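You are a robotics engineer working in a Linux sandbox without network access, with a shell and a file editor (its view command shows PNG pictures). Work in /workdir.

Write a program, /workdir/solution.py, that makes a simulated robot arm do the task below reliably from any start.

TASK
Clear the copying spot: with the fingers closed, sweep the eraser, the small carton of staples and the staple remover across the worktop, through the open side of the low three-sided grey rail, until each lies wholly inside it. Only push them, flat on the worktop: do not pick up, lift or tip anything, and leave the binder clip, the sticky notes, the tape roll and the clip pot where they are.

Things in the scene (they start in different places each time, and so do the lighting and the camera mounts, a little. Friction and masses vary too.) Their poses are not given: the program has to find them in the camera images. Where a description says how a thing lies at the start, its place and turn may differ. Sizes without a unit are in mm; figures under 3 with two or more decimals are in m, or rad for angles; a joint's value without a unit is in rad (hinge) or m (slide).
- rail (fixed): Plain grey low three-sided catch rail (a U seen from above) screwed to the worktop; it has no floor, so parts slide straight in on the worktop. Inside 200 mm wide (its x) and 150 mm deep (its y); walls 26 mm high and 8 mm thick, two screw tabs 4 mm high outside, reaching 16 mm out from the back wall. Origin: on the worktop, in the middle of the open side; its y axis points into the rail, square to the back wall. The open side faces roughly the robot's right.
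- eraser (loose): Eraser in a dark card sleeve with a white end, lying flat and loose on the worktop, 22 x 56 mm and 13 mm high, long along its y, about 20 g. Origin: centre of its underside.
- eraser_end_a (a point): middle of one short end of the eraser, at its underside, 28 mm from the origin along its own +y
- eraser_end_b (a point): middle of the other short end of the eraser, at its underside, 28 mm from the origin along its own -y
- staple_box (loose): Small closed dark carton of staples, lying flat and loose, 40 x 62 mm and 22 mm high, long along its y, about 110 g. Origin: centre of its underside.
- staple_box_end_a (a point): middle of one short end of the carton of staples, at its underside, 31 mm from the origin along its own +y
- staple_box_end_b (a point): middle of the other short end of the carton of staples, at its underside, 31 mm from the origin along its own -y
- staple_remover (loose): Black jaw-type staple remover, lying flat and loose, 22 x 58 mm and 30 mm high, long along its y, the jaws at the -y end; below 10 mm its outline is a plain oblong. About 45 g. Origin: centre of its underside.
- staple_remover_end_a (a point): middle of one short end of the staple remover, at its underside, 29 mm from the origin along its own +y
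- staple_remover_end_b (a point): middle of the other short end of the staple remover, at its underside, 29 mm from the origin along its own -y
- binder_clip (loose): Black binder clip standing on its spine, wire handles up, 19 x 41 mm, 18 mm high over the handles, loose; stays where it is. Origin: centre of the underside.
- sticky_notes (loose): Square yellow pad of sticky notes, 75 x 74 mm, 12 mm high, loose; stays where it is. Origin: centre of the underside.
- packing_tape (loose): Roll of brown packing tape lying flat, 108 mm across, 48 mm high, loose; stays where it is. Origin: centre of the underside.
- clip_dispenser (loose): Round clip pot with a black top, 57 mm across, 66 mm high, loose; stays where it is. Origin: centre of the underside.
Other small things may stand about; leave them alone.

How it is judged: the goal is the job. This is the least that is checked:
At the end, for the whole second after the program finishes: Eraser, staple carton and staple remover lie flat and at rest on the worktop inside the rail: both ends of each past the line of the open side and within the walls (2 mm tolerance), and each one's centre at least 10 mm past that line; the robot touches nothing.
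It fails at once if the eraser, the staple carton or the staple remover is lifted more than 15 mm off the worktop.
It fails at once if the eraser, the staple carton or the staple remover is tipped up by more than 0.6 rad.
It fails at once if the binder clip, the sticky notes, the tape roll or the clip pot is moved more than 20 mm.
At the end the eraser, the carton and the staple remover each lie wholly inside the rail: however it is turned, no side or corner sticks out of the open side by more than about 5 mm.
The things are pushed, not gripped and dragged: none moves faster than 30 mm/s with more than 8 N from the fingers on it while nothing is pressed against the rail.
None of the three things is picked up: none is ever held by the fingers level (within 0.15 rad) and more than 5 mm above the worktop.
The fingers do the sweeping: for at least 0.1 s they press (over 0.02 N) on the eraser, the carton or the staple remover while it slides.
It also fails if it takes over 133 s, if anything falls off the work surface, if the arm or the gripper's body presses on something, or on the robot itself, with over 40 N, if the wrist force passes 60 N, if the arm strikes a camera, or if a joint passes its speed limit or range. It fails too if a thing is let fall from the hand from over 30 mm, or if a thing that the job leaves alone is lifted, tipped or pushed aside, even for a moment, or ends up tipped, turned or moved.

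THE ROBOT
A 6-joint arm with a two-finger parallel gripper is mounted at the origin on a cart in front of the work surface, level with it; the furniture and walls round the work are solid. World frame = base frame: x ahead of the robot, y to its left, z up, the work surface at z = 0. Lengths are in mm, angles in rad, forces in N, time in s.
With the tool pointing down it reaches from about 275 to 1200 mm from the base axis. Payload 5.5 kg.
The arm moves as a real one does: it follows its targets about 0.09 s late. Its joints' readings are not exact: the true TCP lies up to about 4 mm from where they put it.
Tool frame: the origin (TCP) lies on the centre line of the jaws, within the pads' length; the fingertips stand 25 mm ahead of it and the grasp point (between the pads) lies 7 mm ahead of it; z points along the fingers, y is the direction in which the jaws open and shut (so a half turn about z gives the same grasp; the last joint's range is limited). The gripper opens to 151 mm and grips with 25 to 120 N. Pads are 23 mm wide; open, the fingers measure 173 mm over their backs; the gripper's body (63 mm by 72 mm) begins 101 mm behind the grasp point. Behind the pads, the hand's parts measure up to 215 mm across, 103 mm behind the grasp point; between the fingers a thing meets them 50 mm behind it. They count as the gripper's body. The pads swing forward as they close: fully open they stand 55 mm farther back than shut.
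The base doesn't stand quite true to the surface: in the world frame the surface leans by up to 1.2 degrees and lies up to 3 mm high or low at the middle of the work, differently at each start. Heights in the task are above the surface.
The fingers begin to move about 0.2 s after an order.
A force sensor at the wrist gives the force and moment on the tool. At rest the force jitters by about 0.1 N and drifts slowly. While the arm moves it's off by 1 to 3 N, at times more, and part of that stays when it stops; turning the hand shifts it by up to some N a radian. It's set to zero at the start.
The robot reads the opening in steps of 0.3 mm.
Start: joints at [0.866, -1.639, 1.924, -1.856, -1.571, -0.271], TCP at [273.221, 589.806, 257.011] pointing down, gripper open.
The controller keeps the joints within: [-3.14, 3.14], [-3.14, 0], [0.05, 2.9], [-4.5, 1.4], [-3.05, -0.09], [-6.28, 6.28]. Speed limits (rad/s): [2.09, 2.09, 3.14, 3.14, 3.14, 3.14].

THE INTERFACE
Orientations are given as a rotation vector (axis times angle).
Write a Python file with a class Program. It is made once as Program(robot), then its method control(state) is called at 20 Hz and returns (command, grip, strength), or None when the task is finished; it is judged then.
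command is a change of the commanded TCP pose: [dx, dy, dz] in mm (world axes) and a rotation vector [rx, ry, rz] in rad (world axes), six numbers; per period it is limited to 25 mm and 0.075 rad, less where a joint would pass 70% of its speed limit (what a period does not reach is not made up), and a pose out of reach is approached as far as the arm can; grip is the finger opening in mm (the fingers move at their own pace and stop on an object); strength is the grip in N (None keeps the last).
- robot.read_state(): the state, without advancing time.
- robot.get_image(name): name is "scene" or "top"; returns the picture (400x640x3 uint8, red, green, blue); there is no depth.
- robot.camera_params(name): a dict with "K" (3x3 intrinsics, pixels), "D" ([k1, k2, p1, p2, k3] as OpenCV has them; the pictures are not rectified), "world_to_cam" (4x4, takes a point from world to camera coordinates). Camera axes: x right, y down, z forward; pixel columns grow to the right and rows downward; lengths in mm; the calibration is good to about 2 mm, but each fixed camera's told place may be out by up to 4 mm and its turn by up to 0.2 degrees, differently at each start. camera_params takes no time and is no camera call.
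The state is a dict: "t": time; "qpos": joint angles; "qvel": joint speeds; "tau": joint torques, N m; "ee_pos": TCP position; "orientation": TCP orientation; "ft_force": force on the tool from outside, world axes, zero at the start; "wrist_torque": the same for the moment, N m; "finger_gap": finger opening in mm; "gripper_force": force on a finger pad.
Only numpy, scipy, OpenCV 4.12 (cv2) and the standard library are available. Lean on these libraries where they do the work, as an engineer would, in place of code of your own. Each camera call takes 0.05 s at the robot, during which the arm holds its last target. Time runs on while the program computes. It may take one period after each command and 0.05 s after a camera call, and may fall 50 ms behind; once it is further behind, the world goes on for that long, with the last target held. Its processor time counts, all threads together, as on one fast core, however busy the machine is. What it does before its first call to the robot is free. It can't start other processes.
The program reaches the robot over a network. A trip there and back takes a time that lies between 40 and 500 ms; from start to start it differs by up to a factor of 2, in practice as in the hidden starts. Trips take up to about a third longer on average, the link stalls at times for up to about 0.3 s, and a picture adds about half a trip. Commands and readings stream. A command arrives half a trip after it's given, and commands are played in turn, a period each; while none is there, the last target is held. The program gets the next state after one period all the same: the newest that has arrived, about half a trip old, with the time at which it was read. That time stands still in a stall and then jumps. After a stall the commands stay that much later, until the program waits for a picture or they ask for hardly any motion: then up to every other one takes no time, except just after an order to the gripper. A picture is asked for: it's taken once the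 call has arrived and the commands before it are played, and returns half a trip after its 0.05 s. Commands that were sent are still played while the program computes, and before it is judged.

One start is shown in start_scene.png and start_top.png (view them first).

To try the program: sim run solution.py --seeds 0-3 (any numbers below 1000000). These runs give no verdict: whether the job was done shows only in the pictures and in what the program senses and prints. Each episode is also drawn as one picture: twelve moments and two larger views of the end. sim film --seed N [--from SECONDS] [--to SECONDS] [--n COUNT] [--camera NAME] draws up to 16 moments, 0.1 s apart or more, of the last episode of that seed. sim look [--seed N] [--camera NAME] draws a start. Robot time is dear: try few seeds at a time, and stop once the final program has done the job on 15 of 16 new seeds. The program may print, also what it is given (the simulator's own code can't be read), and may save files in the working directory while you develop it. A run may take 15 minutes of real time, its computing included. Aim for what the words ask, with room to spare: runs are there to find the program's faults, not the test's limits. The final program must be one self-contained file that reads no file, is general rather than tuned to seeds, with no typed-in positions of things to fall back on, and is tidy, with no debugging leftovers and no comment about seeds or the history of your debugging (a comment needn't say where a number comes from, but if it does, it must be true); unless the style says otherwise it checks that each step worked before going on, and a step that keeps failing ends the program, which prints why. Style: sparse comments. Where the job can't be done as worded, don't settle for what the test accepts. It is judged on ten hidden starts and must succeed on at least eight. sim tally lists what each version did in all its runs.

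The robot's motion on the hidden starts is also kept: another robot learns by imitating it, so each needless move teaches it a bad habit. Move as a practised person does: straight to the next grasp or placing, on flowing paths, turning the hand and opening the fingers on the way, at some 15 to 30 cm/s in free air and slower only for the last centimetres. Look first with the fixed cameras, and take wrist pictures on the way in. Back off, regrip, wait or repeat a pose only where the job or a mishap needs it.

View /workdir/start_scene.png

View /workdir/start_top.png

```bash
cd /workdir; ls -la; sim --help; sim run --help; sim look --help; sim film --help; nproc; python3 -c "import cv2,scipy;print(cv2.__version__,scipy.__version__)"
```

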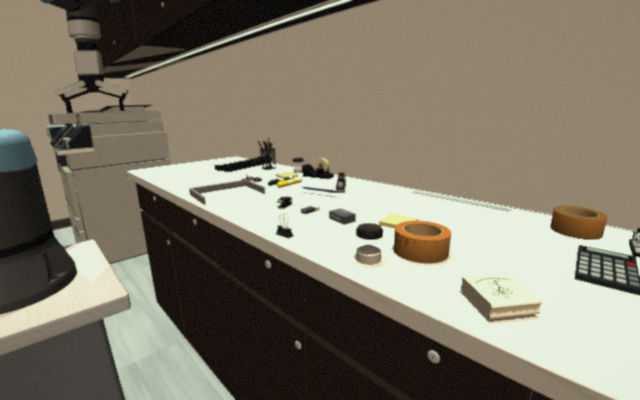

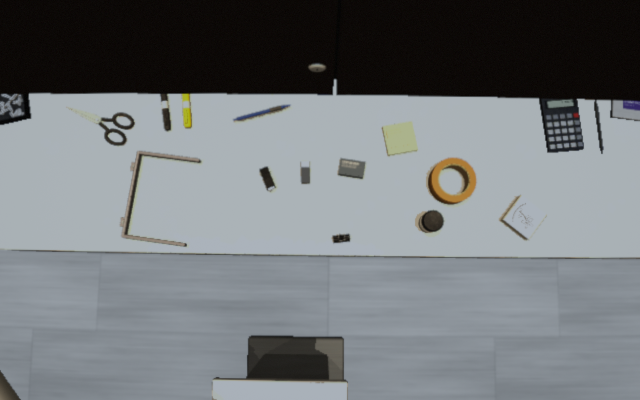

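```text
total 624
drwxr-xr-x  3 agent agent   4096 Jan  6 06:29 .
drwxr-xr-x 23 root  root    4096 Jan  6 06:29 ..
drwxr-xr-x  2 agent agent   4096 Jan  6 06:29 pics
-rw-r--r--  1 agent agent 398199 Jan  1  1970 start_scene.png
-rw-r--r--  1 agent agent 221640 Jan  1  1970 start_top.png
usage: sim [-h] {run,look,film,tally} ...

positional arguments:
  {run,look,film,tally}

options:
  -h, --help            show this help message and exit
usage: sim run [-h] [--seeds SEEDS] [--film] program

positional arguments:
  program

options:
  -h, --help     show this help message and exit
  --seeds SEEDS
  --film
usage: sim look [-h] [--seed SEED] [--camera CAMERA]

options:
  -h, --help       show this help message and exit
  --seed SEED
  --camera CAMERA
usage: sim film [-h] [--seed SEED] [--from START] [--to STOP] [--n N]
                [--camera CAMERA]

options:
  -h, --help       show this help message and exit
  --seed SEED
  --from START
  --to STOP
  --n N
  --camera CAMERA
4
4.12.0 1.16.1
```

```bash
cd /workdir; mkdir -p data; cat > grab.py <<'E'
import numpy as np, cv2, pickle, time, os
class Program:
    def __init__(s, robot):
        s.r=robot
    def control(s, st):
        d={'st':st}
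        for n in ('top','scene'):
            d[n]=[s.r.get_image(n) for _ in range(2)]
            d[n+'_p']=s.r.camera_params(n)
            print(n,d[n+'_p'], s.r.read_state()['t'])
        print(st)
        k=len(os.listdir('data'))
        pickle.dump(d,open(f'data/g{k}.pkl','wb'))
        return None
E
time sim run grab.py --seeds 0-1; ls data pics; time sim look --seed 2; ls pics
```

```text
seed 0: ran (4.08 s)
  peaks (forces smoothed over 0.04 s; joint_speed as a share of its limit): {'wrist_N': 0.04, 'joint_speed': 0.0}
  printed:
    top {'K': array([[555.50517196,   0.        , 319.75960944],
           [  0.        , 555.50517196, 188.78994128],
           [  0.        ,   0.        ,   1.        ]]), 'D': array([-0.08049006,  0.        ,  0.        ,  0.        ,  0.        ]), 'world_to_cam': array([[ 4.01496663e-03, -9.99954810e-01, -8.61734536e-03,
            -8.20013463e+01],
           [-9.84360448e-01, -2.43434486e-03, -1.76149316e-01,
             6.27469032e+02],
           [ 1.76120378e-01,  9.18980756e-03, -9.84325739e-01,
             1.24236569e+03],
           [ 0.00000000e+00,  0.00000000e+00,  0.00000000e+00,
             1.00000000e+00]])} 1.1833
    scene {'K': array([[322.17867457,   0.        , 313.94015982],
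           [  0.        , 322.17867457, 198.76253433],
           [  0.        ,   0.        ,   1.        ]]), 'D': array([-0.06483682,  0.        ,  0.        ,  0.        ,  0.        ]), 'world_to_cam': array([[ 7.34830884e-01, -6.77193712e-01, -3.78450638e-02,
            -5.18759767e+02],
           [-2.07153573e-01, -1.70953082e-01, -9.63256166e-01,
             1.43335355e+02],
           [ 6.45841288e-01,  7.15670120e-01, -2.65904702e-01,
             5.42492993e+02],
           [ 0.00000000e+00,  0.00000000e+00,  0.00000000e+00,
             1.00000000e+00]])} 2.5833
    {'t': 0.0, 'qpos': array([ 0.86599461, -1.63870274,  1.92421017, -1.85629802, -1.57079842,
           -0.27101395]), 'qvel': array([ 0.00165408, -0.00096263, -0.00342818, -0.00175793, -0.00293483,
           -0.00016241]), 'tau': array([-2.40749470e-02, -4.10560978e+01, -4.69976661e+01, -4.51275720e+00,
           -1.28498003e-02,  7.84937930e-03]), 'ee_pos': array([273.21936324, 589.80010022, 257.00555852]), 'orientation': array([ 2.64743955e+00,  1.69134415e+00, -7.64788495e-06]), 'ft_force': array([0., 0., 0.]), 'wrist_torque': array([-3.62965444e-05, -5.10703976e-04,  3.08930146e-04]), 'gripper_force': 0.0, 'finger_gap': 150.876}
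seed 1: ran (2.78 s)
  peaks (forces smoothed over 0.04 s; joint_speed as a share of its limit): {'wrist_N': 0.03, 'joint_speed': 0.0}
  printed:
    top {'K': array([[555.50517196,   0.        , 319.75960944],
           [  0.        , 555.50517196, 188.78994128],
           [  0.        ,   0.        ,   1.        ]]), 'D': array([-0.08049006,  0.        ,  0.        ,  0.        ,  0.        ]), 'world_to_cam': array([[-1.90743619e-02, -9.99796538e-01,  6.56142240e-03,
            -8.76859558e+01],
           [-9.90570161e-01,  1.80069988e-02, -1.35817909e-01,
             6.01223317e+02],
           [ 1.35672124e-01, -9.09018919e-03, -9.90712089e-01,
             1.25973728e+03],
           [ 0.00000000e+00,  0.00000000e+00,  0.00000000e+00,
             1.00000000e+00]])} 0.6083
    scene {'K': array([[322.17867457,   0.        , 313.94015982],
           [  0.        , 322.17867457, 198.76253433],
           [  0.        ,   0.        ,   1.        ]]), 'D': array([-0.06483682,  0.        ,  0.        ,  0.        ,  0.        ]), 'world_to_cam': array([[ 7.32684963e-01, -6.80410281e-01, -1.46490208e-02,
            -5.26923539e+02],
           [-2.07805230e-01, -2.03170104e-01, -9.56837967e-01,
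             1.44371534e+02],
           [ 6.48066147e-01,  7.04104934e-01, -2.90252495e-01,
             5.18086959e+02],
           [ 0.00000000e+00,  0.00000000e+00,  0.00000000e+00,
             1.00000000e+00]])} 1.3833
    {'t': 0.0, 'qpos': array([ 0.86600118, -1.63869678,  1.924201  , -1.85630466, -1.57079655,
           -0.27099676]), 'qvel': array([-0.0006639 ,  0.00061238, -0.00247564, -0.00065808,  0.00392483,
            0.00281663]), 'tau': array([-8.80506104e-01, -3.94336698e+01, -4.72993272e+01, -4.57142592e+00,
           -4.80822567e-03,  1.83654675e-02]), 'ee_pos': array([273.22004411, 589.80832959, 257.00874589]), 'orientation': array([-2.64745081e+00, -1.69133154e+00, -6.27832416e-06]), 'ft_force': array([0., 0., 0.]), 'wrist_torque': array([0.00591935, 0.00394601, 0.00223048]), 'gripper_force': 0.0, 'finger_gap': 150.876}
2 run
data:
g0.pkl
g1.pkl

pics:
picture: /workdir/pics/look_1.png
look_1.png

real	0m28.499s
user	0m0.066s
sys	0m0.019s

real	0m11.421s
user	0m0.065s
sys	0m0.004s
```

```bash
cd /workdir; sed -i '/print/d; s/range(2)/range(2)/' grab.py; sim run grab.py --seeds 2-11 | grep seed; cat > v.py <<'E'
import pickle,cv2,numpy as np
def ortho(im,p,z=0,x0=380,x1=880,y0=-500,y1=550,s=1.0):
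    X,Y=np.meshgrid(np.arange(x1,x0,-s),np.arange(y1,y0,-s),indexing='ij')
    P=np.stack([X,Y,np.full_like(X,z)],-1).reshape(-1,3).astype(float)
    T=p['world_to_cam']
    c=P@T[:3,:3].T+T[:3,3]; n=c[:,:2]/c[:,2:]; n=n*(1+p['D'][0]*(n**2).sum(1,keepdims=True))
    uv=(n*p['K'][0,0]+p['K'][:2,2]).reshape(*X.shape,2).astype(np.float32)
    return cv2.remap(im,uv,None,cv2.INTER_CUBIC)
if __name__=='__main__':
  for j in range(2):
    o=[ortho(pickle.load(open(f'data/g{k}.pkl','rb'))['top'][0],pickle.load(open(f'data/g{k}.pkl','rb'))['top_p'],s=1.1) for k in range(6*j,6*j+6)]
    cv2.imwrite(f'o{j}.png',np.vstack([np.hstack(o[i:i+2]) for i in (0,2,4)])[...,::-1])
E
python3 v.py
```

View /workdir/o0.png

View /workdir/o1.png

```text
seed 2: ran (3.04 s)
seed 3: ran (3.49 s, 0.07 s of it while the program computed)
seed 4: ran (2.98 s)
seed 5: ran (3.12 s)
seed 6: ran (3.67 s)
seed 7: ran (3.17 s)
seed 8: ran (3.08 s)
seed 9: ran (3.24 s)
seed 10: ran (3.44 s)
seed 11: ran (3.13 s)
```

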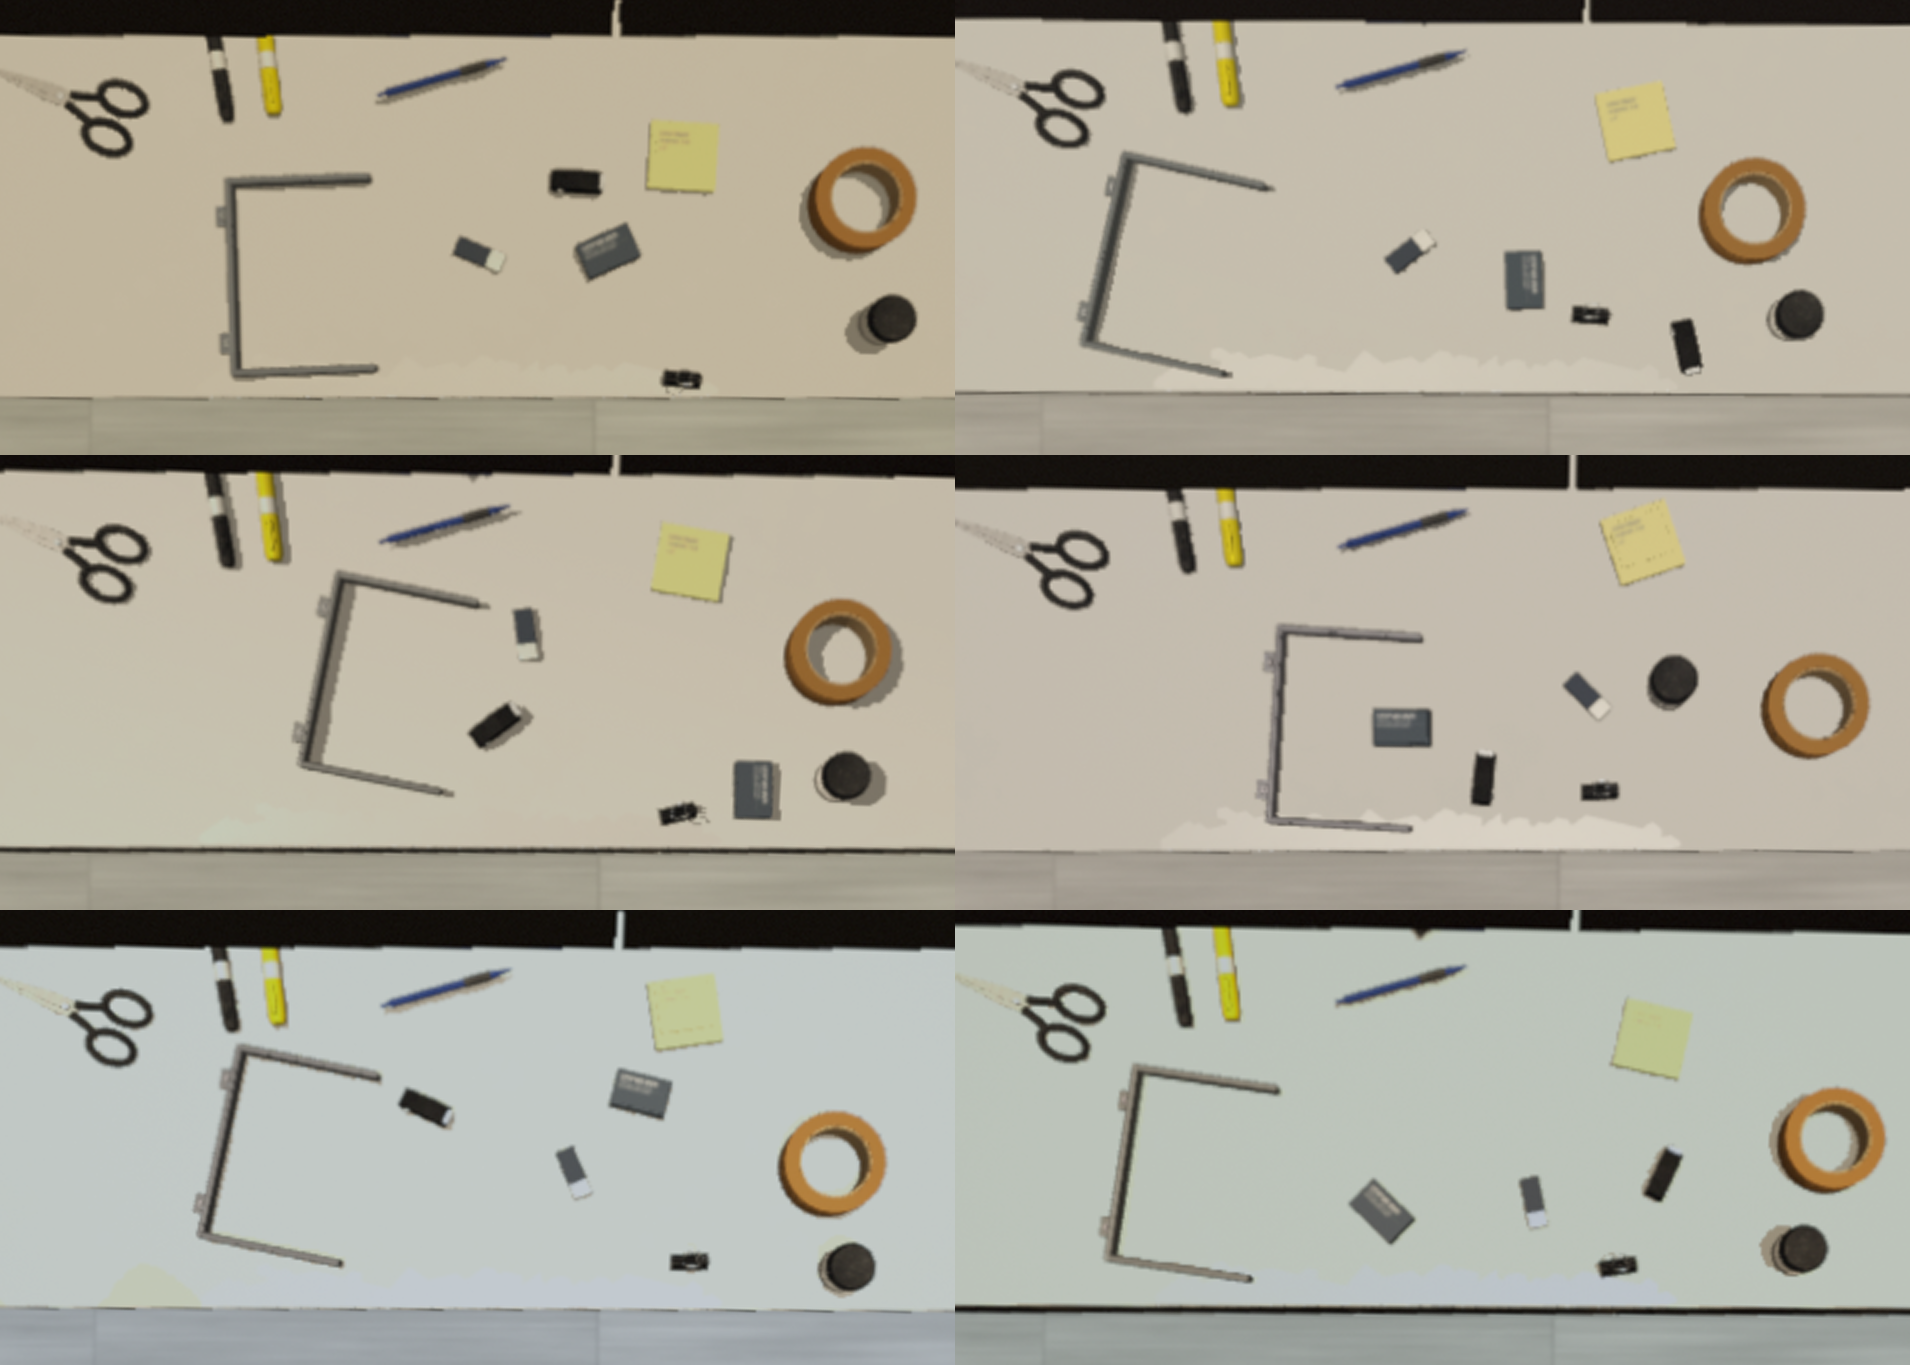

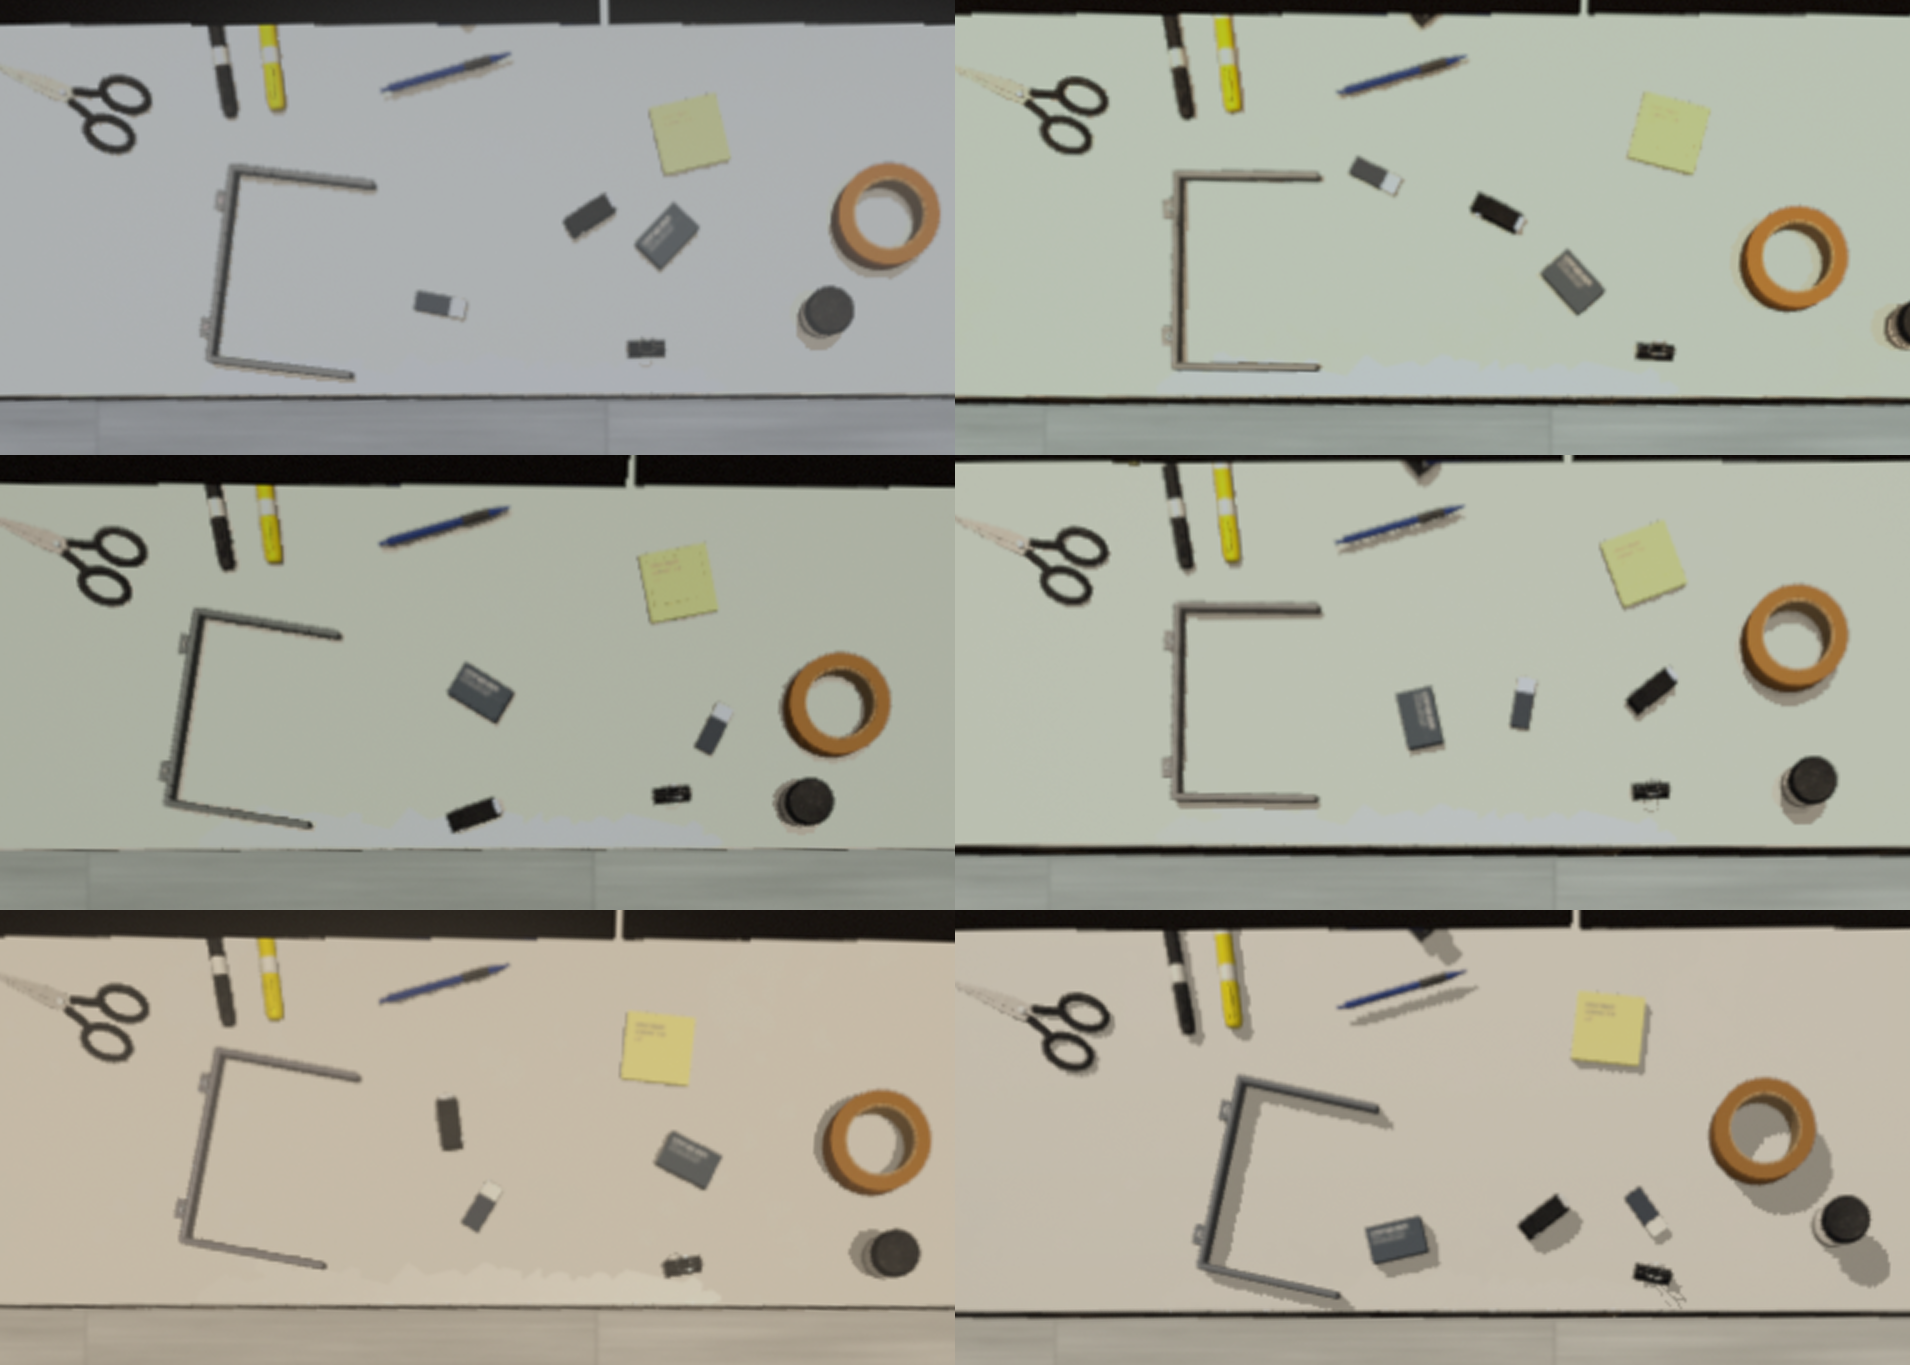

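```bash
cd /workdir; cat > v2.py <<'E'
import pickle,cv2,numpy as np
o=[]
for k in (0,2,6,11):
    d=pickle.load(open(f'data/g{k}.pkl','rb'))
    o.append(cv2.resize(d['scene'][0][120:320,130:530],None,fx=2.4,fy=2.4,interpolation=cv2.INTER_CUBIC))
    for n in('top','scene'):
        T=d[n+'_p']['world_to_cam'];print(n,-T[:3,:3].T@T[:3,3], np.std(d[n][0].astype(float)-d[n][1])/1.41)
cv2.imwrite('o0.png',np.vstack([np.hstack(o[:2]),np.hstack(o[2:])])[...,::-1])
d=pickle.load(open(f'data/g6.pkl','rb'))
g=lambda a:(255*(a/255.)**.5).astype(np.uint8)
cv2.imwrite('o1.png',cv2.resize(g(np.vstack([d['scene'][0],d['top'][0]])),None,fx=2,fy=2,interpolation=cv2.INTER_CUBIC)[...,::-1])
E
python3 v2.py
```

View /workdir/o0.png

View /workdir/o1.png

```text
top [ 422.97009227  -87.04309236 1330.26918789] 0.6968694298868944
scene [  80.31549463 -693.97979786  280.79728384] 1.9671111922137812
top [ 380.7254142  -113.83831215 1352.02277505] 0.7299077439039648
scene [  55.45843843 -717.75933369  266.0731879 ] 2.0091106993792818
top [ 404.53793945 -113.3946615  1358.88784102] 0.6762447899606799
scene [  81.94013943 -686.92710444  300.38576401] 1.9556383976588336
top [ 368.26208366  -82.22402536 1319.37837514] 0.7008153951062672
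scene [  45.88603635 -687.00125389  285.86616249] 2.087644582475904
```

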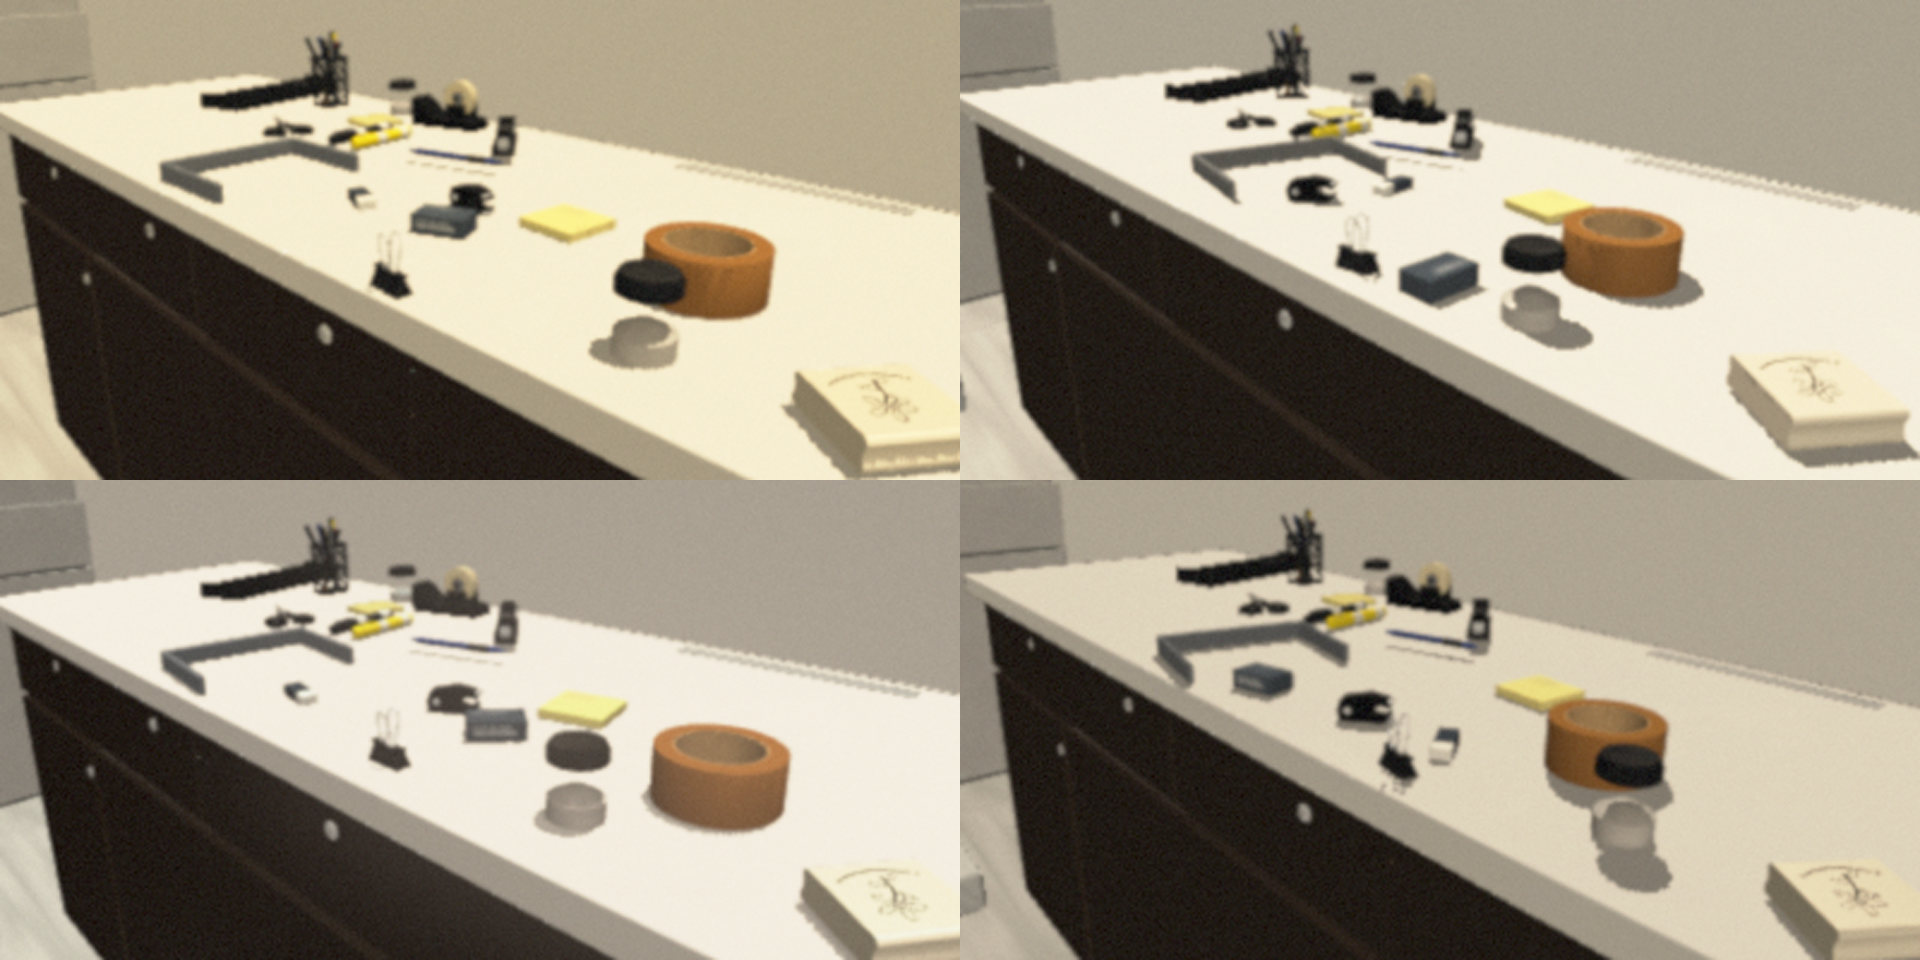

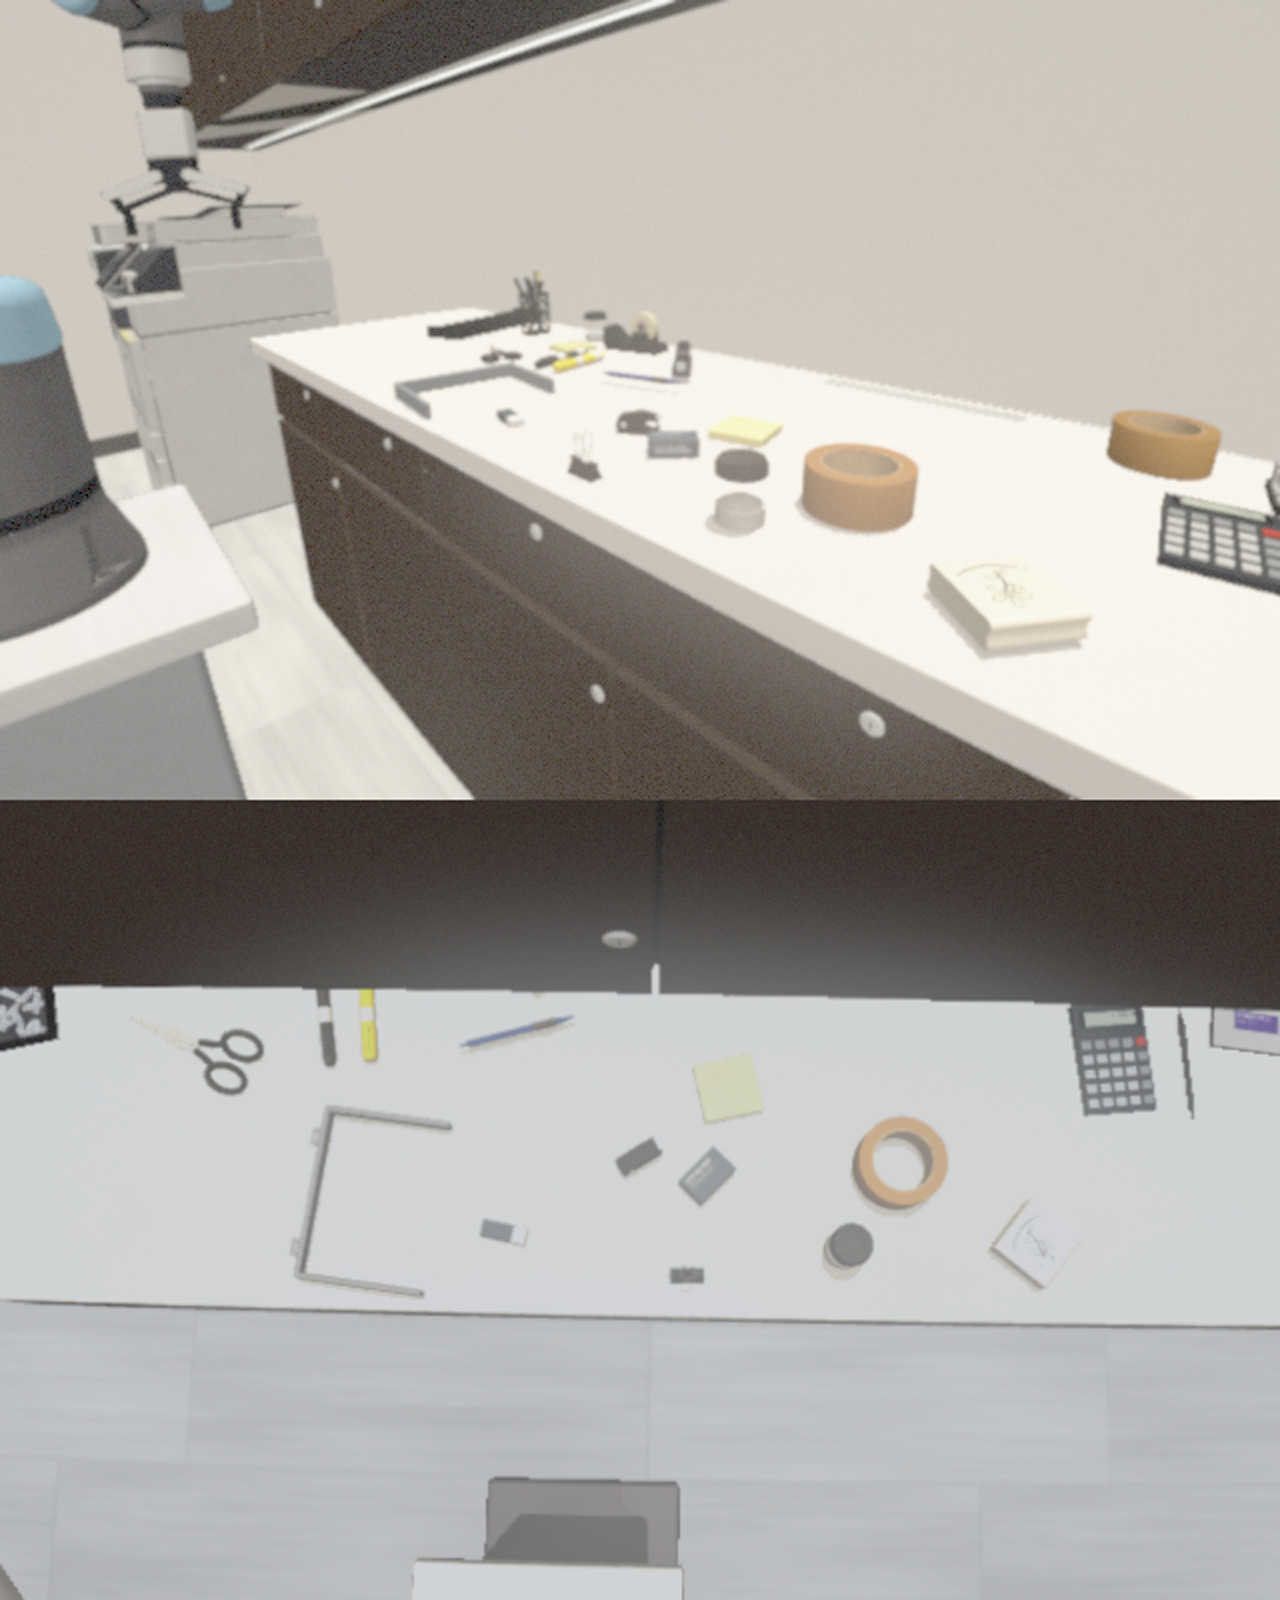

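```bash
cd /workdir; cat > k.py <<'E'
import pickle,cv2,numpy as np
def fk(q,d=(180.7,0,0,174.15,119.85,116.55),a=(0,-612.7,-571.55,0,0,0)):
    al=(np.pi/2,0,0,np.pi/2,-np.pi/2,0);T=np.diag([-1.,-1,1,1]);o=[]
    for i in range(6):
        c,s,ca,sa=np.cos(q[i]),np.sin(q[i]),np.cos(al[i]),np.sin(al[i])
        T=T@np.array([[c,-s*ca,s*sa,a[i]*c],[s,c*ca,-c*sa,a[i]*s],[0,sa,ca,d[i]],[0,0,0,1]]);o.append(T)
    return o
def ray(p,uv):
    T=p['world_to_cam'];n=cv2.undistortPoints(np.array([[uv]],float),p['K'],p['D'])[0,0]
    return -T[:3,:3].T@T[:3,3],T[:3,:3].T@np.r_[n,1]
if __name__=='__main__':
  for T in fk([0.866, -1.639, 1.924, -1.856, -1.571, -0.271]):print(T[:3,3].round(1))
  print(T[:3,:3].round(3),cv2.Rodrigues(np.array([2.647,1.691,0]))[0].round(3))
  A=[];b=[]
  for k in range(12):
    d=pickle.load(open(f'data/g{k}.pkl','rb'));c=d['top'][0][:,300].mean(1);v=np.argmax(c>120)-.5
    o,r=ray(d['top_p'],(300,v));m=r[0]/r[2];A.append([1,-m]);b.append(o[0]-m*o[2])
  print(np.linalg.lstsq(np.array(A),np.array(b),rcond=None))
  d=pickle.load(open(f'data/g6.pkl','rb'))
  for uv in((100,66),(140,41),(200,2)):
    o,r=ray(d['scene_p'],uv);print([(o+r*(x-o[0])/r[0]).round() for x in(660,700,740)])
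E
python3 k.py
```

```text
[  0.    0.  180.7]
[-27.1 -31.8 792. ]
[328.3 386.  631.3]
[195.6 498.8 631.3]
[273.3 590.1 631.3]
[273.3 590.1 514.8]
[[ 0.907 -0.42   0.   ]
 [-0.42  -0.907  0.   ]
 [ 0.    -0.    -1.   ]] [[ 0.42   0.907  0.   ]
 [ 0.907 -0.42  -0.   ]
 [-0.     0.    -1.   ]]
(array([706.55892507, 428.19373914]), array([559.26868782]), np.int32(2), array([3.66228087, 0.05803296]))
[array([ 660., 2405.,  649.]), array([ 700., 2619.,  673.]), array([ 740., 2833.,  697.])]
[array([ 660., 1268.,  651.]), array([ 700., 1403.,  675.]), array([ 740., 1539.,  699.])]
[array([660., 510., 661.]), array([700., 593., 686.]), array([740., 676., 711.])]
```

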